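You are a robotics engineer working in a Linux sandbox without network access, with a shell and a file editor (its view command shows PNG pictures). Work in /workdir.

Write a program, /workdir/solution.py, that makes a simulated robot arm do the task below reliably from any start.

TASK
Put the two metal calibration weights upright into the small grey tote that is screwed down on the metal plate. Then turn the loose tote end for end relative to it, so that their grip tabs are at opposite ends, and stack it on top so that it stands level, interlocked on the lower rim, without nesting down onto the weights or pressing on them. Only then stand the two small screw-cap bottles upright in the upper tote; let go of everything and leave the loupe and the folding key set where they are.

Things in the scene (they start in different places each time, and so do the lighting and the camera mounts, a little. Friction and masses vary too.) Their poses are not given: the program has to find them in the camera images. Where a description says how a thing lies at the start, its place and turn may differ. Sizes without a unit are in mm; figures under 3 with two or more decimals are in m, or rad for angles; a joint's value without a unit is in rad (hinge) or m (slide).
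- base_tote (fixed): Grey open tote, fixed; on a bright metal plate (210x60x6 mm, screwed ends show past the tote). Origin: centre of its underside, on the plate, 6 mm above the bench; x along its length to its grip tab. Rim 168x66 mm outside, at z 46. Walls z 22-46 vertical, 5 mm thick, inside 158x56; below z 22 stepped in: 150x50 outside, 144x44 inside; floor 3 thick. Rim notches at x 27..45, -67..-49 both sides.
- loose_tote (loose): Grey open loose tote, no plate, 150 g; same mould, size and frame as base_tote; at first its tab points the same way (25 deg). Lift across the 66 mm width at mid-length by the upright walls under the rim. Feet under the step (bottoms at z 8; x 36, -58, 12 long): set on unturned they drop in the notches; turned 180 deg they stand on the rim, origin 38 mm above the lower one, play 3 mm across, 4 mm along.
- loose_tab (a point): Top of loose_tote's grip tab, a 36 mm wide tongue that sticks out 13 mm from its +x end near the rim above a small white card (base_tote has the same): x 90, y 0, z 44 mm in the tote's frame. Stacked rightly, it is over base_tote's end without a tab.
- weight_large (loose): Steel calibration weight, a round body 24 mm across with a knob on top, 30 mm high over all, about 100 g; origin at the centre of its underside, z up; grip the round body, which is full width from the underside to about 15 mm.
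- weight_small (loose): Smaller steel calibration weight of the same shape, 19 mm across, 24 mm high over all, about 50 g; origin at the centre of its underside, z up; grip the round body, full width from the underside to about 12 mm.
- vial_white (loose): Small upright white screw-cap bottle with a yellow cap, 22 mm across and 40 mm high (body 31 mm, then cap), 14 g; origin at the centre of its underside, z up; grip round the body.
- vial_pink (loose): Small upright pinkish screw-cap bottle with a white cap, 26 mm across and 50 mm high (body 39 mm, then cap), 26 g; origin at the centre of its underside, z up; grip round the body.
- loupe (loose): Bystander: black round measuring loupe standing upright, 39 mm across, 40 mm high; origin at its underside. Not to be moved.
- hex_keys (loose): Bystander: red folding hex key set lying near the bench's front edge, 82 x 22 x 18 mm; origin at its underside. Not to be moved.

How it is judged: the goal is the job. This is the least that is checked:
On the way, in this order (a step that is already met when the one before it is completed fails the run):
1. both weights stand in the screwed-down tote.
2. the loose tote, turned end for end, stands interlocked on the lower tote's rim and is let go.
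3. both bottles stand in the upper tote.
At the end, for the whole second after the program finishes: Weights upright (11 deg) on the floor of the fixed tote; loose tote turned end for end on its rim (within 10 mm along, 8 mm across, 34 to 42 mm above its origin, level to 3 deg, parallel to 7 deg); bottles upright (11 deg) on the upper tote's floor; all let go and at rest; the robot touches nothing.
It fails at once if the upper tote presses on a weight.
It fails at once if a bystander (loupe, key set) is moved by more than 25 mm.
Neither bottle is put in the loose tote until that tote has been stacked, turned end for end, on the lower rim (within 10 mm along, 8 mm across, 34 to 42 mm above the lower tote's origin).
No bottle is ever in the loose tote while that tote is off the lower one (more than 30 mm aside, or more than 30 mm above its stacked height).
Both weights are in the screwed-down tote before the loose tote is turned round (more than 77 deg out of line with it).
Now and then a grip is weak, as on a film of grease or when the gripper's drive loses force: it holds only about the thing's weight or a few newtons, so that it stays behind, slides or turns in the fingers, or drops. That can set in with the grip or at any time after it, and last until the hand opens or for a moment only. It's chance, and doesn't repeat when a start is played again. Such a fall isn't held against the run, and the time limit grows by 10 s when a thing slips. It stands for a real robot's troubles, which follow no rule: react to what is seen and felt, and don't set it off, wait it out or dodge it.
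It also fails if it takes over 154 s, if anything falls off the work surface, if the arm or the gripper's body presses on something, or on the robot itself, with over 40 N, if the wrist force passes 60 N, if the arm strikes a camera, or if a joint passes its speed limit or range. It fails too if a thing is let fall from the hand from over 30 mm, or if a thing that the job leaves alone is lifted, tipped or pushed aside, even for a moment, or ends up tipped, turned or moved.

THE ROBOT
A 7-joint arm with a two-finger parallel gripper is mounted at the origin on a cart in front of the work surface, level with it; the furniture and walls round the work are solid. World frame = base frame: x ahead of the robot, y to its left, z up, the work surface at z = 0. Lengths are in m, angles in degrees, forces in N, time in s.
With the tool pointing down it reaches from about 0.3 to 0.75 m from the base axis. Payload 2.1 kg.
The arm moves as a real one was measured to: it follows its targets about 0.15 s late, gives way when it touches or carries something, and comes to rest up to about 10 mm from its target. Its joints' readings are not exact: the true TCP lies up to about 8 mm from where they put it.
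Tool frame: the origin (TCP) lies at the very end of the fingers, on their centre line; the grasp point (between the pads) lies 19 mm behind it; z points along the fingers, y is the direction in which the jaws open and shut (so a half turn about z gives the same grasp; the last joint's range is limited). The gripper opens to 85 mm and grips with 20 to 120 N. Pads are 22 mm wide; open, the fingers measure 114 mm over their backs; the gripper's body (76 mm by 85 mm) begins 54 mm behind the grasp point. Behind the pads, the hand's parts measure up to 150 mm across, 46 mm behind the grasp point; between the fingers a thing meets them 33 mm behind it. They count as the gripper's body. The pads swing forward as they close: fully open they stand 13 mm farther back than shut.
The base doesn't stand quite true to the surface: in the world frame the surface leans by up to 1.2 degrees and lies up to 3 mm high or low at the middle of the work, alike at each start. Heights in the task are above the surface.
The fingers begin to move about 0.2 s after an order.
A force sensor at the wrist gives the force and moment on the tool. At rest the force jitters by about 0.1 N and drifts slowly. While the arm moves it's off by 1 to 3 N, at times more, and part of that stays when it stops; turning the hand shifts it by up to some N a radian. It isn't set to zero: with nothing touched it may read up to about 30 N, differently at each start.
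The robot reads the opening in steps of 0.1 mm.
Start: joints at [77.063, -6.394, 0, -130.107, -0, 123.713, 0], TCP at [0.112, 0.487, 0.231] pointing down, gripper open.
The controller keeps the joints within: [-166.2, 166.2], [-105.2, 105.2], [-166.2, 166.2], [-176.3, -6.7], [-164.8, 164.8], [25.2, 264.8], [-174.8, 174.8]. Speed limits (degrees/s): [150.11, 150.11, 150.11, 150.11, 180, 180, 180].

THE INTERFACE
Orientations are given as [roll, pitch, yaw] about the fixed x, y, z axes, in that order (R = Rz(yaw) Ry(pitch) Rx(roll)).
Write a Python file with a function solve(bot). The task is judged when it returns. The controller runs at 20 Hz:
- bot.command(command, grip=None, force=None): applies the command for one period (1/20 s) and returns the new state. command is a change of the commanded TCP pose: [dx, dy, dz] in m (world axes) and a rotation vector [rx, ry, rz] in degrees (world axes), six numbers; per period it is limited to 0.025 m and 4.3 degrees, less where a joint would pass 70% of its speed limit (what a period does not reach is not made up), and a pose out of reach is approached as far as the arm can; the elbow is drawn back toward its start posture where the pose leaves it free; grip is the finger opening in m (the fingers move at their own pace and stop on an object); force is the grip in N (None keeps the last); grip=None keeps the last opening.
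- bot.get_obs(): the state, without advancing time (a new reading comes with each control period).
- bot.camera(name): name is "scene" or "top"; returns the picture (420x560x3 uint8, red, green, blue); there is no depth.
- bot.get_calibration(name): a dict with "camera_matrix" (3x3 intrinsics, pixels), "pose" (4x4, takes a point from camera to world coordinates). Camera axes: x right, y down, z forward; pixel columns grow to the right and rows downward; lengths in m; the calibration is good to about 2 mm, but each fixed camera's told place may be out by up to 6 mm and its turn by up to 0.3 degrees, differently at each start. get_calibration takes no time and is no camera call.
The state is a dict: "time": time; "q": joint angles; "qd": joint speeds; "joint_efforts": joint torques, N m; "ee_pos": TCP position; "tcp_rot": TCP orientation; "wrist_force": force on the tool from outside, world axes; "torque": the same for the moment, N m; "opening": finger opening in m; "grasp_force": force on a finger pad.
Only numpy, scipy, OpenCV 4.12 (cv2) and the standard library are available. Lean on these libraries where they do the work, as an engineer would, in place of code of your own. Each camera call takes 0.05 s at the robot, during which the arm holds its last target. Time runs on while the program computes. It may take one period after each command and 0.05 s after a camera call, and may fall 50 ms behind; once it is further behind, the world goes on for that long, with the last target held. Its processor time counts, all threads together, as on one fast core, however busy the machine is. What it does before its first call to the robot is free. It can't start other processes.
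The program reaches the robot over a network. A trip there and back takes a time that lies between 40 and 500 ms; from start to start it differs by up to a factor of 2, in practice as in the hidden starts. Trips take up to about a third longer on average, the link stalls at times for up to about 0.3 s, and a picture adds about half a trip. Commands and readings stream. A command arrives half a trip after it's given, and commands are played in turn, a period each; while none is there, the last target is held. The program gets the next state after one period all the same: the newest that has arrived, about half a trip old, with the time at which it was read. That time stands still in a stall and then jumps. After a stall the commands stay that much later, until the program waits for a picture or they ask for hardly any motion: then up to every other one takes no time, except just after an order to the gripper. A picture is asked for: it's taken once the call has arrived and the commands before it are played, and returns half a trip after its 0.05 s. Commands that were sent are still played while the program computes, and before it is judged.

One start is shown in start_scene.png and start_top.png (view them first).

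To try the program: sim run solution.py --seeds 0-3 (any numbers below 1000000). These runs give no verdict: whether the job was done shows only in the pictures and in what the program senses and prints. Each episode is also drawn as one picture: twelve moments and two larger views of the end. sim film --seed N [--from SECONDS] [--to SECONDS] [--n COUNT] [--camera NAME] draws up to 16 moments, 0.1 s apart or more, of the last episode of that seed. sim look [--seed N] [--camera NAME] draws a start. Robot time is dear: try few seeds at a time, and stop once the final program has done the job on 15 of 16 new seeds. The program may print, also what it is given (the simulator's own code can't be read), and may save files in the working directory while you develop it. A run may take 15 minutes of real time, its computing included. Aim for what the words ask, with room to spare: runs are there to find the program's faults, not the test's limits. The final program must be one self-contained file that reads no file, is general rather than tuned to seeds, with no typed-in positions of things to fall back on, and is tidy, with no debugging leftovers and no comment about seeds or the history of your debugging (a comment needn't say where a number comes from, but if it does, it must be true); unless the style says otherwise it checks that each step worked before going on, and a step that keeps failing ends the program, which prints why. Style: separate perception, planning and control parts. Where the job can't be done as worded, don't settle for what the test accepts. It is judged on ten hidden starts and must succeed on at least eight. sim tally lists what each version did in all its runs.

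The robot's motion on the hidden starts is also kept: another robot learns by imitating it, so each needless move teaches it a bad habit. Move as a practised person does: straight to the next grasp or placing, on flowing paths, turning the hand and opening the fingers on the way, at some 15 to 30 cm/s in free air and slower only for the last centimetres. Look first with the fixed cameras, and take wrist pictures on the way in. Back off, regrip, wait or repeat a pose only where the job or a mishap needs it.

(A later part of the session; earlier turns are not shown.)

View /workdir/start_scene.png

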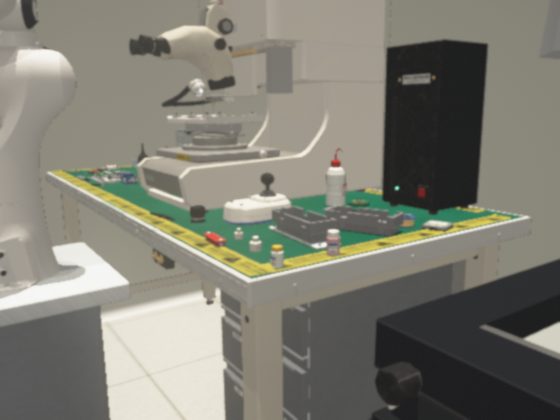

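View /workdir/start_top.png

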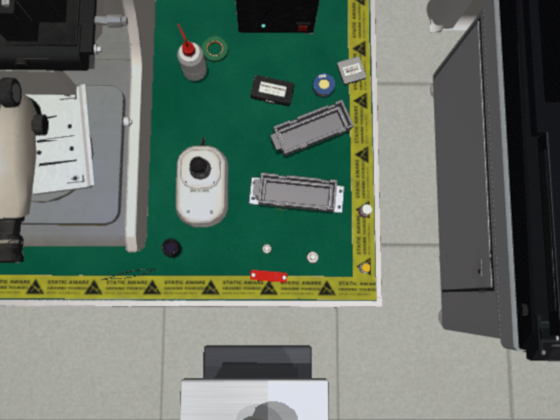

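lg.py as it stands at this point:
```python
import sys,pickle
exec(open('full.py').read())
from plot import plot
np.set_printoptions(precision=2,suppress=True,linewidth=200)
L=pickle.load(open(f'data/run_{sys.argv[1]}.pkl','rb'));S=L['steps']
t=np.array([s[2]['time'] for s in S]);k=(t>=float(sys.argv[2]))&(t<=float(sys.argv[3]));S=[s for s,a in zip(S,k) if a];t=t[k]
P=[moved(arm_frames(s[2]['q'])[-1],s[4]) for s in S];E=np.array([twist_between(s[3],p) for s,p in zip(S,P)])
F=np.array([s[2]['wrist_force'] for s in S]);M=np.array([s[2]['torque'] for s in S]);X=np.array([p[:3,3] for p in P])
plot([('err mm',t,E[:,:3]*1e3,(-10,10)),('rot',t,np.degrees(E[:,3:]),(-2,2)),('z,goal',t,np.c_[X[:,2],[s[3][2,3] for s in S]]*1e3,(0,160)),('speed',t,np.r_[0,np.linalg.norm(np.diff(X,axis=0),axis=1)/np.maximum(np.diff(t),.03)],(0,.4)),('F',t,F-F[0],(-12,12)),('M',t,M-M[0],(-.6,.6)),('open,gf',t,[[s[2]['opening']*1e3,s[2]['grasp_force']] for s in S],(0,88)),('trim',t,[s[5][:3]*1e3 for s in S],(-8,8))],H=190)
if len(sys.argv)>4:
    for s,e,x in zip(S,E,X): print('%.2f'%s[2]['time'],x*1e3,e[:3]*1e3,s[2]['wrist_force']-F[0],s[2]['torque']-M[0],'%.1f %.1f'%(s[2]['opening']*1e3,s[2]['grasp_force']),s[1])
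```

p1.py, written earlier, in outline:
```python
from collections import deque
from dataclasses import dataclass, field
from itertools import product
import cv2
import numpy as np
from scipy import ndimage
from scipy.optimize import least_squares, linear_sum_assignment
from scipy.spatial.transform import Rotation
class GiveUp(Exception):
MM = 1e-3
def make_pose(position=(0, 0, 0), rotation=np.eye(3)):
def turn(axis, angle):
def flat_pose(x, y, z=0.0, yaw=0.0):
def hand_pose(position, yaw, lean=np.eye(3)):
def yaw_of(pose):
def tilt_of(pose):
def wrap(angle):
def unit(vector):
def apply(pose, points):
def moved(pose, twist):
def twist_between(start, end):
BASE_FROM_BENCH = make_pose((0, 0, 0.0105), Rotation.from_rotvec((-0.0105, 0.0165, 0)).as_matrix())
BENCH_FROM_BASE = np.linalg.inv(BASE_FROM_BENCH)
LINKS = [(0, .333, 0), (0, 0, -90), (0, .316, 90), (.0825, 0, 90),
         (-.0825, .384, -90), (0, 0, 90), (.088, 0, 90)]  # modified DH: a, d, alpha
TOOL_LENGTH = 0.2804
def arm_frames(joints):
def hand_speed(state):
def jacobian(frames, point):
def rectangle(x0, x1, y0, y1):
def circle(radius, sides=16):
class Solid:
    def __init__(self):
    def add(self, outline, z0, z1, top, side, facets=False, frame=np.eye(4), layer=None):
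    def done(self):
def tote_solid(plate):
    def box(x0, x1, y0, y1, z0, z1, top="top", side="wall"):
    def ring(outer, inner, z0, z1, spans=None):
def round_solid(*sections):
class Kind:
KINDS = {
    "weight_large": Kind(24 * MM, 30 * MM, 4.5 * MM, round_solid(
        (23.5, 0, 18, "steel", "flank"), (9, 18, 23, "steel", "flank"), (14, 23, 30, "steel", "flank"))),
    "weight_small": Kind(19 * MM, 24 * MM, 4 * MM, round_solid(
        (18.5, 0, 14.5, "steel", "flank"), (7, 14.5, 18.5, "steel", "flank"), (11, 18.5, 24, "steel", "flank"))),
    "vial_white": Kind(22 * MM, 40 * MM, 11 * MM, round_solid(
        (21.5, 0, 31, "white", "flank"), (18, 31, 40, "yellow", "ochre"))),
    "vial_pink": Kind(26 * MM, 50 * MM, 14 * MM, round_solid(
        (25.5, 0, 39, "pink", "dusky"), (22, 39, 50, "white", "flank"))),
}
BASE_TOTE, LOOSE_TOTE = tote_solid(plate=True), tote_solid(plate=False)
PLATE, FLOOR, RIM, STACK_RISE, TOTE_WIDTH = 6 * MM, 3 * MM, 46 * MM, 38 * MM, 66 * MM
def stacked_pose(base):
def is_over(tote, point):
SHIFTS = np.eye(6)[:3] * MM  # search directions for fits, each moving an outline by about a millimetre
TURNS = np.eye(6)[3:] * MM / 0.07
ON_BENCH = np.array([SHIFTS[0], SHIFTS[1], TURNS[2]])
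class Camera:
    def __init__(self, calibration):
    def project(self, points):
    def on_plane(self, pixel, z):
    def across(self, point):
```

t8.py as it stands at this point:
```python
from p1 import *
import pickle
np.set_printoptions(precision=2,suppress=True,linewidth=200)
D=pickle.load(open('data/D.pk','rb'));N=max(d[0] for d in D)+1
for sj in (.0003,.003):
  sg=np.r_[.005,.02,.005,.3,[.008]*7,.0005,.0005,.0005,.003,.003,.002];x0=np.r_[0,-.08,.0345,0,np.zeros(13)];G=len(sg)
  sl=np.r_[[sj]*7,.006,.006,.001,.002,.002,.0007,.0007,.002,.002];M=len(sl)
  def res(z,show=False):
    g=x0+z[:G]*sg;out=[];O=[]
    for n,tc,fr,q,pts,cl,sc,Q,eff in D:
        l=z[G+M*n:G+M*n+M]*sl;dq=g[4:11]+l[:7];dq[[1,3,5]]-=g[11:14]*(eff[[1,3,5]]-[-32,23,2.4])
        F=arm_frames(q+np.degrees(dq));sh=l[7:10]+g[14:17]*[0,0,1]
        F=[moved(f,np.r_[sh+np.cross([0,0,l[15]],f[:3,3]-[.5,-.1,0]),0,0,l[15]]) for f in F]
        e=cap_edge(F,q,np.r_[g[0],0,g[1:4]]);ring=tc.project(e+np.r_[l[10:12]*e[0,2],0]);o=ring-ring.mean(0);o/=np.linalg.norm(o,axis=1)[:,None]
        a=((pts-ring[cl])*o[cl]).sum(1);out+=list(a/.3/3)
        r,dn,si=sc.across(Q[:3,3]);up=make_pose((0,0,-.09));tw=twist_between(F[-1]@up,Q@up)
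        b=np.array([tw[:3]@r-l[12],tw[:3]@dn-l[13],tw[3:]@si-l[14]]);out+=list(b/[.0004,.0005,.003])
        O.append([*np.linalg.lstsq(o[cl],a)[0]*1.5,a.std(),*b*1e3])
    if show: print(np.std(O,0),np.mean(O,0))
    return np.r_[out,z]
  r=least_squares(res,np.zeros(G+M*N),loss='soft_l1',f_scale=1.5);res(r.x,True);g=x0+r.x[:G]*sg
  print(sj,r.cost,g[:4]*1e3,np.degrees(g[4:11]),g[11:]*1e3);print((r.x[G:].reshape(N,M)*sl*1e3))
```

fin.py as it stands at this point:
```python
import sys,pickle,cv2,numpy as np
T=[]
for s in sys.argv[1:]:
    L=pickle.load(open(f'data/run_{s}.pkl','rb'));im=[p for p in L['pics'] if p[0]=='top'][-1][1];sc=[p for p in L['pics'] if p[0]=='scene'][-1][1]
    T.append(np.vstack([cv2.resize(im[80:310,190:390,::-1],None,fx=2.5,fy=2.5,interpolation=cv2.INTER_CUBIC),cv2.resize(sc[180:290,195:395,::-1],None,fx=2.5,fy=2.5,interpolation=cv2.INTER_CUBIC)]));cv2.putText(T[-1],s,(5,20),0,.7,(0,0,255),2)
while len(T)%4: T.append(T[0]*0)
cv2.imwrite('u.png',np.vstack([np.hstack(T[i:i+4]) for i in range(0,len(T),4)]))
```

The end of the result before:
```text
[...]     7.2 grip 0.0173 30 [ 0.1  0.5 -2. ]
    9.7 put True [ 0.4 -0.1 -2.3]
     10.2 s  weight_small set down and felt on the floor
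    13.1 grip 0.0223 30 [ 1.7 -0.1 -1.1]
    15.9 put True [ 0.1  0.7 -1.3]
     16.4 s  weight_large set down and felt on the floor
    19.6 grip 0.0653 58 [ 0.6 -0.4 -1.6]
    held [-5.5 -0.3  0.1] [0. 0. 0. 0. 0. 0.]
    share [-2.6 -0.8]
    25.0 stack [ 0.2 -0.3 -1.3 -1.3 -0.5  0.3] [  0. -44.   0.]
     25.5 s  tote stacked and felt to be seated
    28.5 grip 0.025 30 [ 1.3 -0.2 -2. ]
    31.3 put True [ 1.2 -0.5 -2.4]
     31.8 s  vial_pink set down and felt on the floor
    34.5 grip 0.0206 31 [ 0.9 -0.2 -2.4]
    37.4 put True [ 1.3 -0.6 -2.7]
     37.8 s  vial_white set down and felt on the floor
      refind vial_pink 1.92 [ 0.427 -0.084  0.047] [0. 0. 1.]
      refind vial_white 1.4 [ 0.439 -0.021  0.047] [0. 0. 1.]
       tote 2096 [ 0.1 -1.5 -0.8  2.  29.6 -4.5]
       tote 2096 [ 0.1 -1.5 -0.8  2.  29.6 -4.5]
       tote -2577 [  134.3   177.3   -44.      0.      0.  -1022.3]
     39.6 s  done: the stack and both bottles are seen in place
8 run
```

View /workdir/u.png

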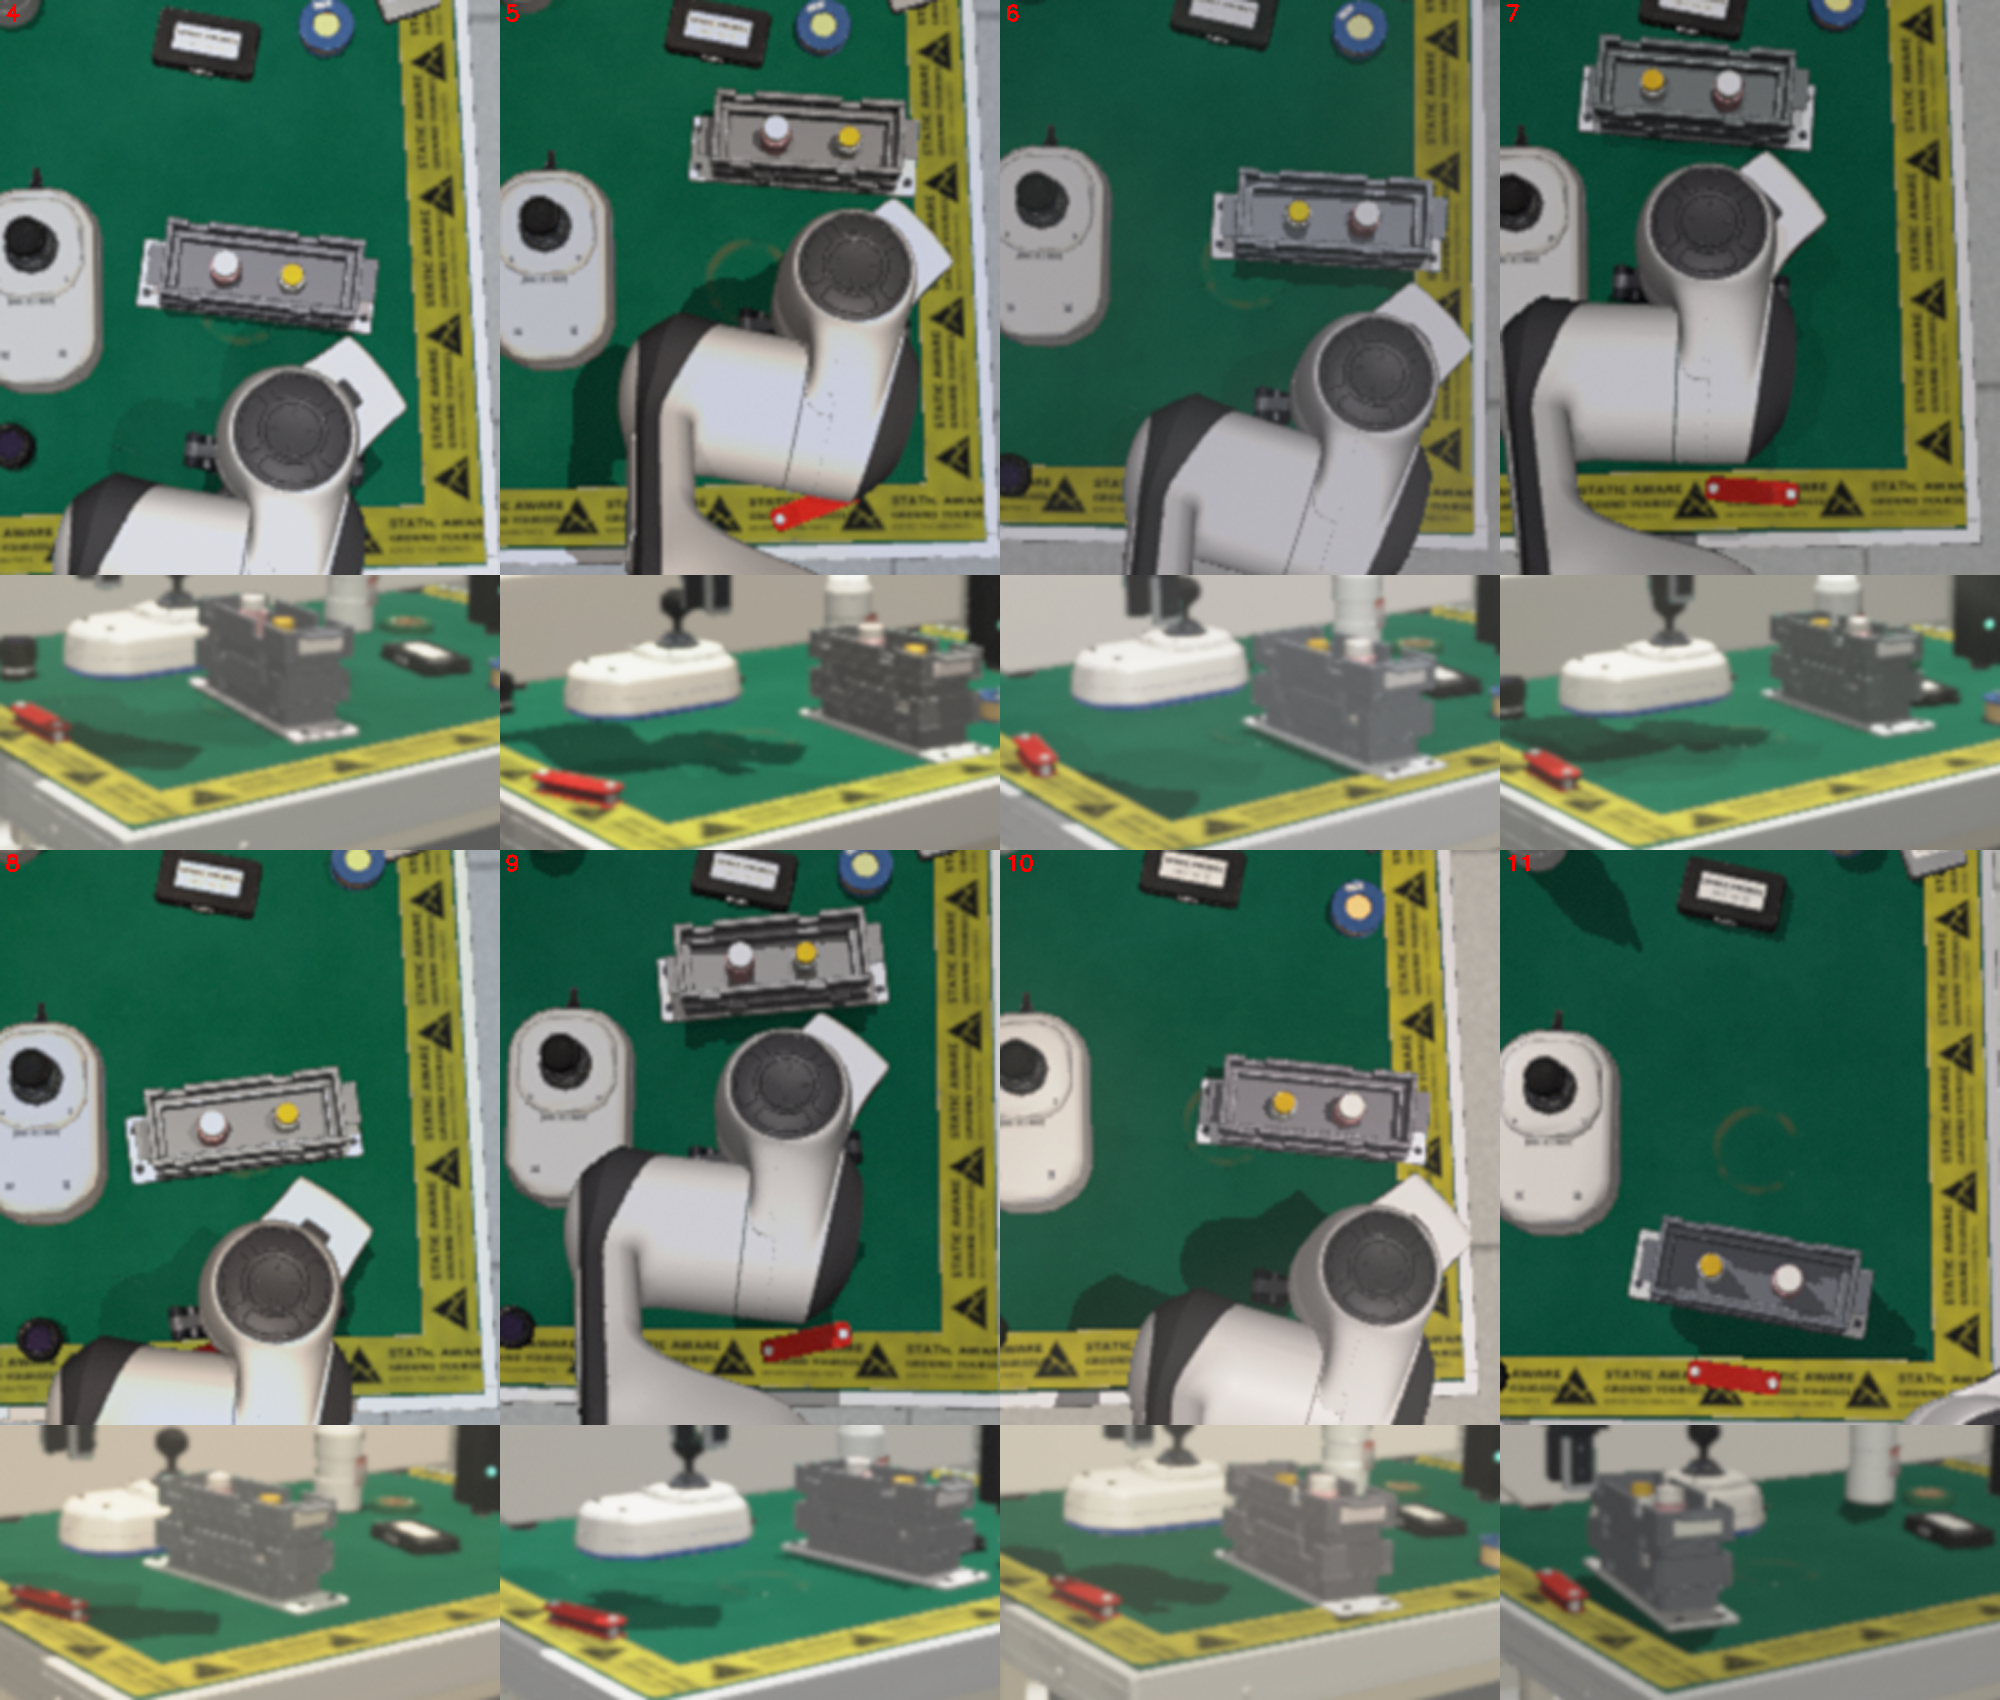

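```bash
cd /workdir; export OPENBLAS_NUM_THREADS=1; python3 lg.py 4 33.6 34.7 1; python3 lg.py 5 27.2 29.3 1 | cut -c1-150;python3 lg.py 8 0 99
cat > t13.py <<'E'
import sys,pickle,time
exec(open('full.py').read())
np.set_printoptions(precision=2,suppress=True,linewidth=200)
D=[];G=[]
for n,s in enumerate(sys.argv[1:]):
    L=pickle.load(open(f'data/run_{s}.pkl','rb'));pics=L['pics'];St=L['steps']
    class B:
        i=0
        def get_calibration(s,n): return L['cal'][n]
        def camera(s,n): s.i+=1;return pics[s.i-1][1]
    print=lambda *a:None
    S=Sight(B());H=S.hand_eye;H.state=L['state']
    for a,b in zip(pics[2:],pics[3:]):
        if a[0]=='scene' and b[0]=='top' and a[3]==b[3] and a[3]<len(St):
            F=H.true_frames(b[2]['q']);e=cap_edge(F,b[2]['q'])
            if find_cap(S.top,b[1],e) is None: continue
            Q=find_hand(S.side,a[1],S.side_before,H.true_frames(a[2]['q'])[-1],a[2]['opening'])
            D.append((n,S.top,b[2]['q'],*DBG,S.side,Q,a[2]['q'],hand_speed(a[2])))
    del print
    im=[p for p in pics if p[0]=='top'][-1][1];P=stacked_pose(S.base);p=Patch(S.top,im,LOOSE_TOTE,P,S.without_loose_things(S.top));P=fit([p],P,ON_BENCH)[0]
    rel=[(i,x[1]['grip']) for i,x in enumerate(St) if x[1].get('grip') and x[2]['grasp_force']>15]
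    bg=S.without_loose_things(S.top);p.compare(P,12);bg[p.window]=p.draw(P);used=set()
    for i,g in rel[::-1]:
        nm={35:'vial_pink',31:'vial_white',80:'tote'}.get(round(g*1e3))
        if nm is None or nm in used: continue
        used.add(nm);q=St[i+2][2]['q'];h=H.true_frames(q)[-1]
        if nm=='tote': X=P
        else:
            print=lambda *a:None
            X=fit_thing(S.top,im,bg,np.zeros(im.shape[:2],bool),KINDS[nm],np.r_[h[:2,3],.047],S.white)[1];del print
        w=h[:3,1]*np.sign(h[:3,1]@[1,1,0]);G.append((n,q,X[:3,3]+[0,0,h[2,3]-X[2,3]],w,nm));print(s,nm,'%.1f'%((X[:3,3]-h[:3,3])@w*1e3),end='  ')
    print()
pickle.dump(([(d[0],d[1].__dict__,*d[2:5],d[5].__dict__,*d[6:]) for d in D],G),open('data/D.pk','wb'))
E
python3 t13.py 0 1 2 3 4 5 6 7 8 9 10 11
```

View /workdir/t.png

```text
33.62 [570.41 -44.76  64.16] [ 0.06 -0.21  4.34] [0. 0. 0.] [0. 0. 0.] 25.0 20.0 {}
33.67 [570.34 -44.85  62.6 ] [-0.01 -0.29  3.88] [ 0.5  -0.17  0.26] [-0.    0.01  0.01] 25.0 20.0 {}
33.72 [570.37 -45.    61.66] [ 0.02 -0.45  4.04] [ 0.7  -0.22  0.42] [ 0.   -0.    0.02] 25.0 20.0 {}
33.77 [570.44 -45.05  60.96] [ 0.08 -0.5   4.43] [ 0.74 -0.01  0.39] [0.   0.   0.02] 25.0 20.0 {}
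33.83 [570.46 -45.01  60.37] [ 0.11 -0.46  4.95] [ 0.59 -0.03  0.34] [ 0.01 -0.    0.02] 25.0 20.0 {}
33.84 [570.47 -45.02  60.3 ] [ 0.12 -0.47  5.98] [0.78 0.05 0.37] [ 0.   -0.01  0.01] 25.0 20.0 {}
33.84 [570.47 -45.02  60.3 ] [ 0.12 -0.47  7.08] [0.78 0.05 0.37] [ 0.   -0.01  0.01] 25.0 20.0 {}
33.84 [570.47 -45.02  60.3 ] [ 0.12 -0.47  8.18] [0.78 0.05 0.37] [ 0.   -0.01  0.01] 25.0 20.0 {}
33.84 [570.47 -45.02  60.3 ] [ 0.12 -0.47  8.47] [0.78 0.05 0.37] [ 0.   -0.01  0.01] 25.0 20.0 {}
34.08 [570.99 -44.71  58.3 ] [ 0.64 -0.16  6.46] [ 0.35 -0.24  2.33] [-0.01  0.04  0.01] 25.1 20.0 {}
34.13 [571.05 -44.77  58.14] [ 0.7  -0.22  6.3 ] [ 0.32 -0.08  2.3 ] [-0.01  0.03  0.02] 25.1 20.0 {}
34.17 [571.09 -44.78  58.07] [ 0.74 -0.22  6.23] [ 0.46 -0.27  2.37] [-0.    0.04  0.02] 25.1 20.0 {}
34.22 [571.09 -44.76  58.  ] [ 0.74 -0.21  6.16] [ 0.51 -0.24  2.6 ] [-0.01  0.03  0.02] 25.1 20.0 {}
34.28 [571.17 -44.73  57.73] [ 0.82 -0.18  5.89] [ 0.51 -0.24  2.58] [-0.   -0.02  0.02] 25.1 19.9 {}
34.33 [571.17 -44.76  57.23] [ 0.82 -0.21  5.4 ] [-1.29  0.16 11.77] [0.12 0.45 0.01] 24.9 32.4 {}
34.38 [571.45 -44.72  57.27] [ 1.1  -0.16  5.44] [-0.77  0.03  7.78] [0.04 0.39 0.01] 24.9 31.6 {}
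34.43 [571.49 -44.75  57.27] [ 1.14 -0.2   0.  ] [-0.67  0.02  6.36] [0.03 0.35 0.01] 24.9 31.4 {'grip': 0.035, 'force': None}
34.47 [571.5  -44.76  57.26] [ 1.15 -0.2  -0.01] [-0.68  0.1   6.86] [ 0.03  0.35 -0.01] 24.9 31.5 {}
34.52 [571.48 -44.78  57.26] [ 1.12 -0.23 -0.  ] [-0.79 -0.08  7.76] [ 0.05  0.39 -0.01] 24.9 31.5 {}
34.58 [571.47 -44.8   57.2 ] [ 1.12 -0.25 -0.07] [-0.75  0.2   8.07] [ 0.08  0.41 -0.  ] 24.9 31.5 {}
34.63 [571.51 -44.73  57.23] [ 1.16 -0.18 -0.03] [-0.76  0.13  8.28] [0.08 0.42 0.  ] 24.9 31.6 {}
34.67 [571.53 -44.76  57.23] [ 1.17 -0.2  -0.04] [-0.77  0.24  8.07] [0.09 0.41 0.  ] 24.9 31.6 {}
27.24 [ 676.32 -115.94   55.25] [0.28 0.1  4.66] [0. 0. 0.] [0. 0. 0.] 65.7 20.4 {}
27.27 [ 676.33 -115.81   55.2 ] [0.29 0.22 4.61] [-0.04  0.12 -0.09] [-0.02 -0.01 -0.01] 65.7 20.5 {}
27.32 [ 676.36 -115.87   55.23] [0.32 0.16 4.64] [-0.08  0.02 -0.04] [-0.01 -0.    0.  ] 65.7 20.5 {}
27.39 [ 676.32 -115.89   55.14] [0.28 0.14 4.56] [-0.1   0.06 -0.05] [-0.   -0.01  0.  ] 65.7 20.5 {}
27.44 [ 676.31 -115.92   55.15] [0.27 0.11 4.56] [-0.08 -0.02 -0.19] [-0.02 -0.01 -0.  ] 65.7 20.5 {}
27.49 [ 676.31 -115.91   55.1 ] [0.27 0.12 4.52] [-0.08  0.04  0.05] [-0.02 -0.    0.  ] 65.7 20.4 {}
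27.54 [ 676.34 -115.88   55.12] [0.3  0.15 4.53] [-0.02  0.06 -0.08] [ 0.01 -0.   -0.  ] 65.7 20.5 {}
27.59 [ 676.36 -115.87   55.11] [0.32 0.17 4.53] [-0.05 -0.01 -0.1 ] [-0.02  0.   -0.01] 65.7 20.4 {}
27.64 [ 676.32 -115.9    55.07] [0.28 0.14 4.48] [-0.18  0.08 -0.1 ] [-0.02 -0.   -0.  ] 65.7 20.5 {}
27.68 [ 676.32 -115.88   55.04] [0.28 0.15 4.45] [-0.06 -0.07 -0.02] [-0.01 -0.01  0.01] 65.7 20.5 {}
27.73 [ 676.31 -115.86   55.03] [0.27 0.17 4.44] [-0.11 -0.04  0.  ] [-0.03  0.    0.01] 65.7 20.5 {}
27.79 [ 676.33 -115.89   55.02] [0.29 0.15 4.44] [-0.15  0.07 -0.07] [-0.01 -0.    0.  ] 65.7 20.5 {}
27.84 [ 676.34 -115.86   55.03] [0.3  0.17 4.44] [-0.09  0.05 -0.11] [-0.01 -0.01  0.01] 65.7 20.4 {}
27.88 [ 676.33 -115.87   54.99] [0.29 0.16 4.4 ] [-0.04 -0.05 -0.16] [-0.01  0.    0.01] 65.7 20.5 {}
27.93 [ 676.3  -115.88   54.97] [0.26 0.15 4.38] [-0.08  0.06 -0.14] [-0.01  0.    0.  ] 65.7 20.5 {}
27.98 [ 676.3  -115.9    54.94] [0.26 0.13 4.35] [-0.07 -0.05  0.04] [-0.01  0.   -0.  ] 65.7 20.5 {}
28.04 [ 676.32 -115.87   54.97] [0.28 0.16 4.38] [-0.15 -0.02 -0.05] [-0.01  0.    0.01] 65.7 20.5 {}
28.07 [ 676.34 -115.85   54.95] [0.3  0.18 4.36] [-0.14 -0.04  0.08] [-0.01 -0.    0.01] 65.7 20.4 {}
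28.14 [ 676.32 -115.85   54.93] [0.28 0.18 4.34] [-0.19  0.02 -0.03] [-0.01  0.    0.  ] 65.7 20.5 {}
28.19 [ 676.31 -115.89   54.91] [0.27 0.14 4.33] [-0.14  0.07 -0.03] [-0.02  0.01  0.  ] 65.7 20.5 {}
28.24 [ 676.3  -115.89   54.9 ] [0.26 0.14 4.32] [-0.17 -0.02  0.01] [-0.01  0.01  0.  ] 65.7 20.5 {}
28.29 [ 676.32 -115.87   54.9 ] [0.28 0.16 4.31] [-0.08 -0.07 -0.13] [-0.   -0.    0.01] 65.7 20.5 {}
28.34 [ 676.27 -115.92   54.85] [0.23 0.11 4.26] [ 0.   -0.05 -0.11] [-0.02  0.    0.  ] 65.7 20.5 {}
28.39 [ 676.3  -115.9    54.87] [0.26 0.14 4.28] [-0.03  0.09 -0.11] [-0.02 -0.    0.01] 65.7 20.5 {}
28.44 [ 676.31 -115.88   54.84] [0.27 0.15 4.25] [-0.09 -0.06 -0.04] [-0.02 -0.    0.01] 65.7 20.5 {}
28.49 [ 676.33 -115.87   54.89] [0.29 0.16 4.3 ] [-0.08  0.01 -0.11] [-0.01  0.01  0.01] 65.7 20.5 {}
28.54 [ 676.35 -115.92   54.87] [0.31 0.11 4.28] [-0.12  0.02 -0.06] [-0.02  0.01  0.01] 65.7 20.5 {}
28.57 [ 676.31 -115.85   54.83] [0.27 0.19 4.24] [-0.14 -0.03 -0.02] [-0.02 -0.    0.01] 65.7 20.5 {}
28.63 [ 676.32 -115.9    54.84] [0.28 0.13 4.26] [-0.1   0.04 -0.  ] [-0.01  0.01  0.  ] 65.7 20.5 {}
28.69 [ 676.31 -115.9    54.79] [0.27 0.13 4.2 ] [-0.18  0.01 -0.05] [-0.01  0.01 -0.  ] 65.7 20.5 {}
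28.74 [ 676.33 -115.9    54.84] [0.29 0.14 4.26] [-0.22 -0.   -0.06] [-0.02  0.    0.  ] 65.7 20.4 {}
28.78 [ 676.32 -115.88   54.83] [0.28 0.15 4.24] [-0.11 -0.03 -0.01] [-0.03  0.   -0.  ] 65.7 20.4 {}
28.84 [ 676.31 -115.88   54.8 ] [0.27 0.15 4.22] [-0.07 -0.09 -0.  ] [-0.02  0.01 -0.  ] 65.7 20.5 {}
28.89 [ 676.28 -115.91   54.77] [0.24 0.12 4.18] [-0.16 -0.05  0.03] [-0.02 -0.    0.  ] 65.7 20.5 {}
28.93 [ 676.3  -115.86   54.76] [0.26 0.17 4.17] [-0.19 -0.05  0.05] [-0.01  0.   -0.  ] 65.7 20.5 {}
28.99 [ 676.33 -115.86   54.8 ] [0.28 0.17 0.05] [-0.16 -0.04 -0.12] [-0.01  0.    0.  ] 65.7 20.5 {'grip': 0.08, 'force': None}
29.04 [ 676.31 -115.89   54.77] [0.27 0.14 0.02] [-0.11 -0.05 -0.04] [-0.02  0.02  0.01] 65.7 20.5 {}
29.09 [ 676.3  -115.89   54.75] [ 0.26  0.15 -0.  ] [-0.14 -0.13 -0.12] [-0.01  0.01  0.  ] 65.7 20.5 {}
29.13 [ 676.28 -115.89   54.73] [ 0.24  0.14 -0.03] [-0.1  -0.11  0.  ] [-0.03  0.01  0.  ] 65.7 20.5 {}
29.18 [ 676.35 -115.89   54.77] [0.31 0.15 0.02] [-0.54 -0.11 -0.1 ] [-0.03  0.08  0.01] 65.7 20.5 {}
29.24 [ 676.37 -115.84   54.8 ] [0.33 0.19 0.04] [-0.39  0.06 -0.45] [-0.03  0.06  0.02] 65.7 20.5 {}
29.28 [ 676.36 -115.9    54.79] [0.32 0.13 0.03] [ 0.18 -0.08 -1.9 ] [-0.04 -0.2   0.05] 67.2 0.0 {}
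0 vial_white 1.4  0 vial_pink 1.9  0 tote 0.5  
1 vial_white 1.0  1 vial_pink 1.0  1 tote 0.5  
2 vial_pink 3.3  2 vial_white 2.3  2 tote 1.1  
3 vial_white -0.5  3 vial_pink 0.1  3 tote 1.0  
4 vial_pink 0.3  4 vial_white 0.4  4 tote -0.8  
5 vial_white 0.2  5 vial_pink -0.2  5 tote -1.2  
6 vial_pink 0.7  6 vial_white 0.8  6 tote 0.5  
7 vial_white 2.9  7 vial_pink 2.8  7 tote 0.8  
8 vial_white 0.8  8 vial_pink 1.2  8 tote -0.1  
9 vial_pink 1.3  9 vial_white 1.3  9 tote 0.4  
10 vial_pink 1.8  10 vial_white 2.2  10 tote 0.8  
11 vial_white 0.7  11 vial_pink 1.1  11 tote -0.1
```

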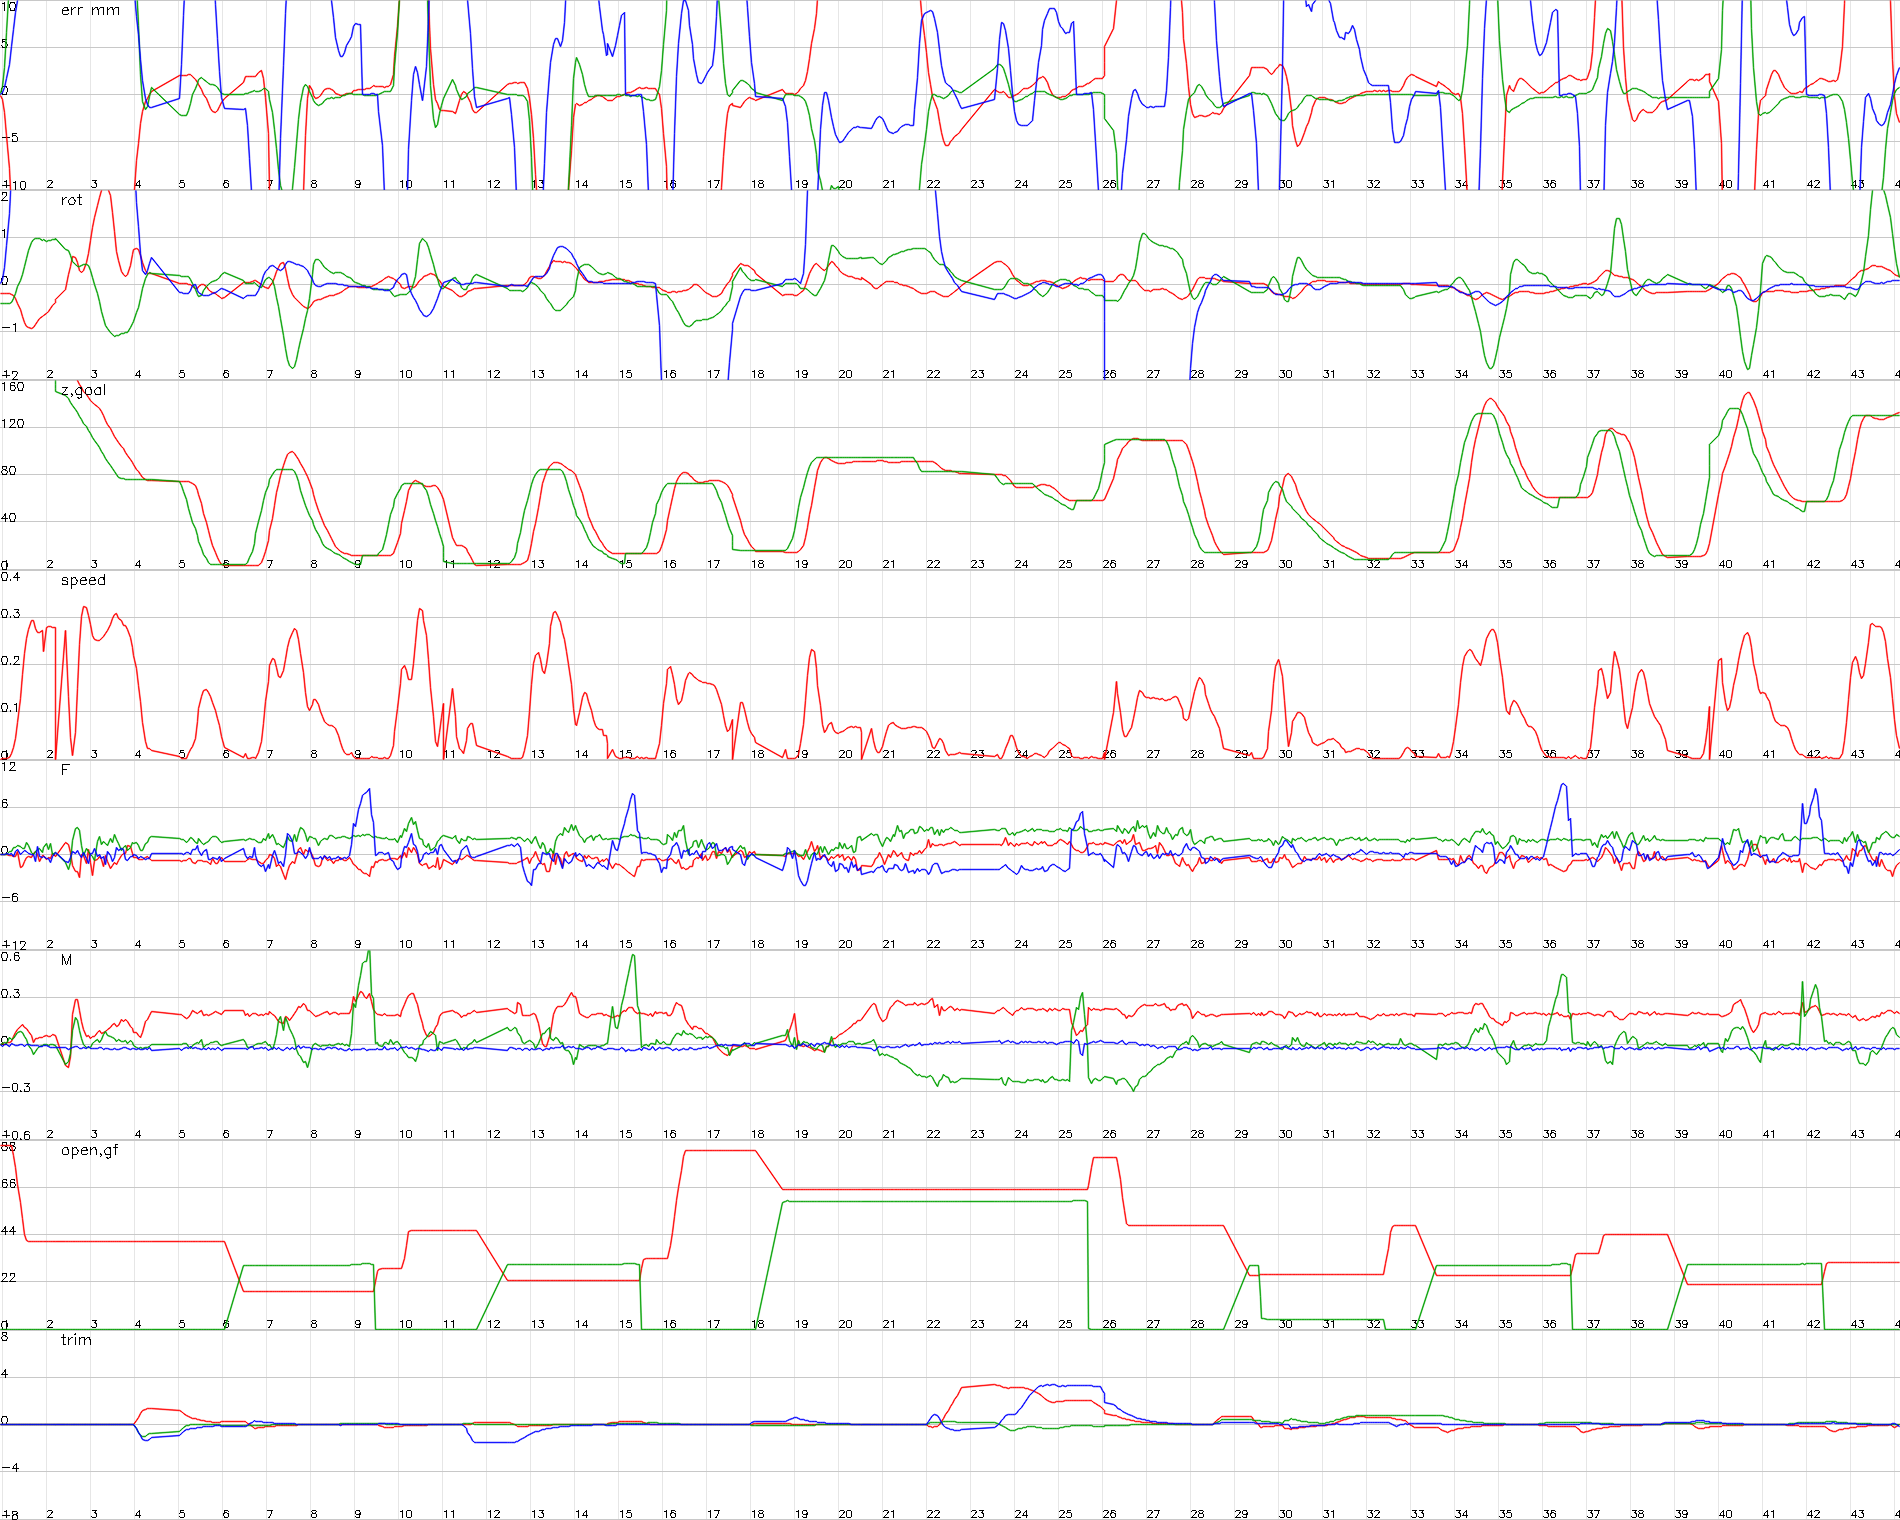

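```bash
cd /workdir; export OPENBLAS_NUM_THREADS=1; cat > t8.py <<'E'
from p1 import *
import pickle
np.set_printoptions(precision=2,suppress=True,linewidth=200)
D,GT=pickle.load(open('data/D.pk','rb'));N=max(d[0] for d in D)+1
def cam(d): c=Camera.__new__(Camera);c.__dict__=d;return c
D=[(d[0],cam(d[1]),*d[2:5],cam(d[5]),*d[6:]) for d in D]
def edge(F,q,g):
    x,y=circle(1,48).T
    return apply(F[6]@flat_pose(0,0,0,-np.radians(q[6])),np.c_[g[0]+x*g[3],g[1]+y*g[4],g[2]+g[5]*x+g[6]*(x*x-y*y)])
sg=np.r_[.005,.002,.02,.005,.005,.01,.005,[.008]*7,.003,.002,.002];x0=np.r_[0,0,-.075,.034,.034,.004,0,np.zeros(10)];G=len(sg)
sl=np.r_[[.0005]*7,.006,.006,.0015,.002,.002,.0008,.0008,.003,.003];M=len(sl)
def true(q,g,l):
    F=arm_frames(q+np.degrees(g[7:14]+l[:7]));sh=l[7:10]+[0,0,g[14]]
    return [moved(f,np.r_[sh+np.cross([g[15],g[16],l[15]],f[:3,3]-[.5,-.1,0]),g[15],g[16],l[15]]) if i>5 else f for i,f in enumerate(F)]
def one(g,l,n):
    out=[];O=[];T=[]
    for m,tc,q,pts,cl,sc,Q,q0,v in D:
        if m!=n: continue
        e=edge(true(q,g,l),q,g);ring=tc.project(e+np.r_[l[10:12]*e[0,2],0]);o=ring-ring.mean(0);o/=np.linalg.norm(o,axis=1)[:,None]
        a=((pts-ring[cl])*o[cl]).sum(1);out+=list(a/.3/3)
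        r,dn,si=sc.across(Q[:3,3]);up=make_pose((0,0,-.09));tw=twist_between(true(q0,g,l)[-1]@up,Q@up)
        b=np.array([tw[:3]@r-l[12],tw[:3]@dn-l[13],tw[3:]@si-l[14]]);out+=list(b/[.0006,.0006,.004])
        O.append([*np.linalg.lstsq(o[cl],a)[0]*1.5,a.std(),*b*1e3])
    for m,q,X,w,nm in GT:
        if m==n: e=(X-true(q,g,l)[-1][:3,3])@w;out.append(e/.0007);T.append(e*1e3)
    return np.array(out),O,T
def res(z): return np.r_[np.concatenate([one(x0+z[:G]*sg,z[G+M*n:G+M*n+M]*sl,n)[0] for n in range(N)]),z]
ln=[len(one(x0,np.zeros(M),n)[0]) for n in range(N)];Sp=np.zeros((sum(ln)+G+M*N,G+M*N));Sp[:sum(ln),:G]=1;Sp[sum(ln):]=np.eye(G+M*N)
for n in range(N): Sp[sum(ln[:n]):sum(ln[:n+1]),G+M*n:G+M*n+M]=1
r=least_squares(res,np.zeros(G+M*N),loss='soft_l1',f_scale=1.5,jac_sparsity=Sp,max_nfev=25);g=x0+r.x[:G]*sg
R=[one(g,r.x[G+M*n:G+M*n+M]*sl,n) for n in range(N)];O=np.vstack([a[1] for a in R]);print(O.std(0),O.mean(0),np.std([a[2] for a in R]))
print(g[:7]*1e3,np.degrees(g[7:14]),g[14:]*1e3);l=r.x[G:].reshape(N,M)*sl*1e3;print(l.mean(0),l.std(0))
E
time python3 t8.py; python3 - <<'E'
import pickle,numpy as np
for s in range(12):
    S=pickle.load(open(f'/workdir/data/run_{s}.pkl','rb'))['steps'];t0=None;was=False
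    for x in S:
        if x[1].get('grip')==0: t0=x[2]['time'];f=x[1]['force'];was=False
        elif x[1].get('grip'): t0=None
        if t0 and x[2]['time']>t0+.7:
            w=x[2]['grasp_force']<.8*f
            if w!=was: print(s,'weak' if w else 'ok','%.1f after order, at %.1f'%(x[2]['time']-t0,x[2]['time']),round(x[2]['grasp_force'],1),x[2]['ee_pos'][2].round(3))
            was=w
E
```

```text
[0.19 0.26 0.1  0.75 0.76 3.98] [ 0.02 -0.01  0.31 -0.03  0.02  0.01] 0.40102442011527184
[  0.67   0.12 -70.    34.77  33.59   9.23  -2.27] [-0.07  0.47 -0.01 -0.13  0.72 -0.11 -0.92] [ 0.84 -0.56  1.65]
[-0.   -0.    0.    0.    0.   -0.   -0.   -1.23  0.68 -0.11 -1.62 -0.97 -0.26 -0.21  0.35 -0.02] [0.05 0.21 0.09 0.13 0.07 0.08 0.01 3.95 2.66 1.41 1.3  1.61 0.39 1.42 2.03 2.12]
0 weak 3.1 after order, at 15.5 10.9 0.019
0 ok 3.4 after order, at 15.8 31.1 0.017
1 weak 0.8 after order, at 26.9 3.9 0.02
1 ok 3.1 after order, at 29.2 31.6 0.064
4 weak 1.1 after order, at 12.0 23.6 0.053
4 weak 0.8 after order, at 31.4 22.0 0.023
4 ok 3.8 after order, at 34.3 32.4 0.064
5 weak 0.8 after order, at 20.7 23.0 0.021
6 weak 1.0 after order, at 7.1 23.9 0.023
6 ok 3.1 after order, at 9.2 24.2 0.017
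6 weak 3.1 after order, at 9.2 23.9 0.017
6 ok 3.2 after order, at 9.3 24.7 0.017
7 weak 0.9 after order, at 13.3 6.0 0.01
8 weak 0.8 after order, at 29.6 15.1 0.02

real	0m22.471s
user	0m22.374s
sys	0m0.072s
```

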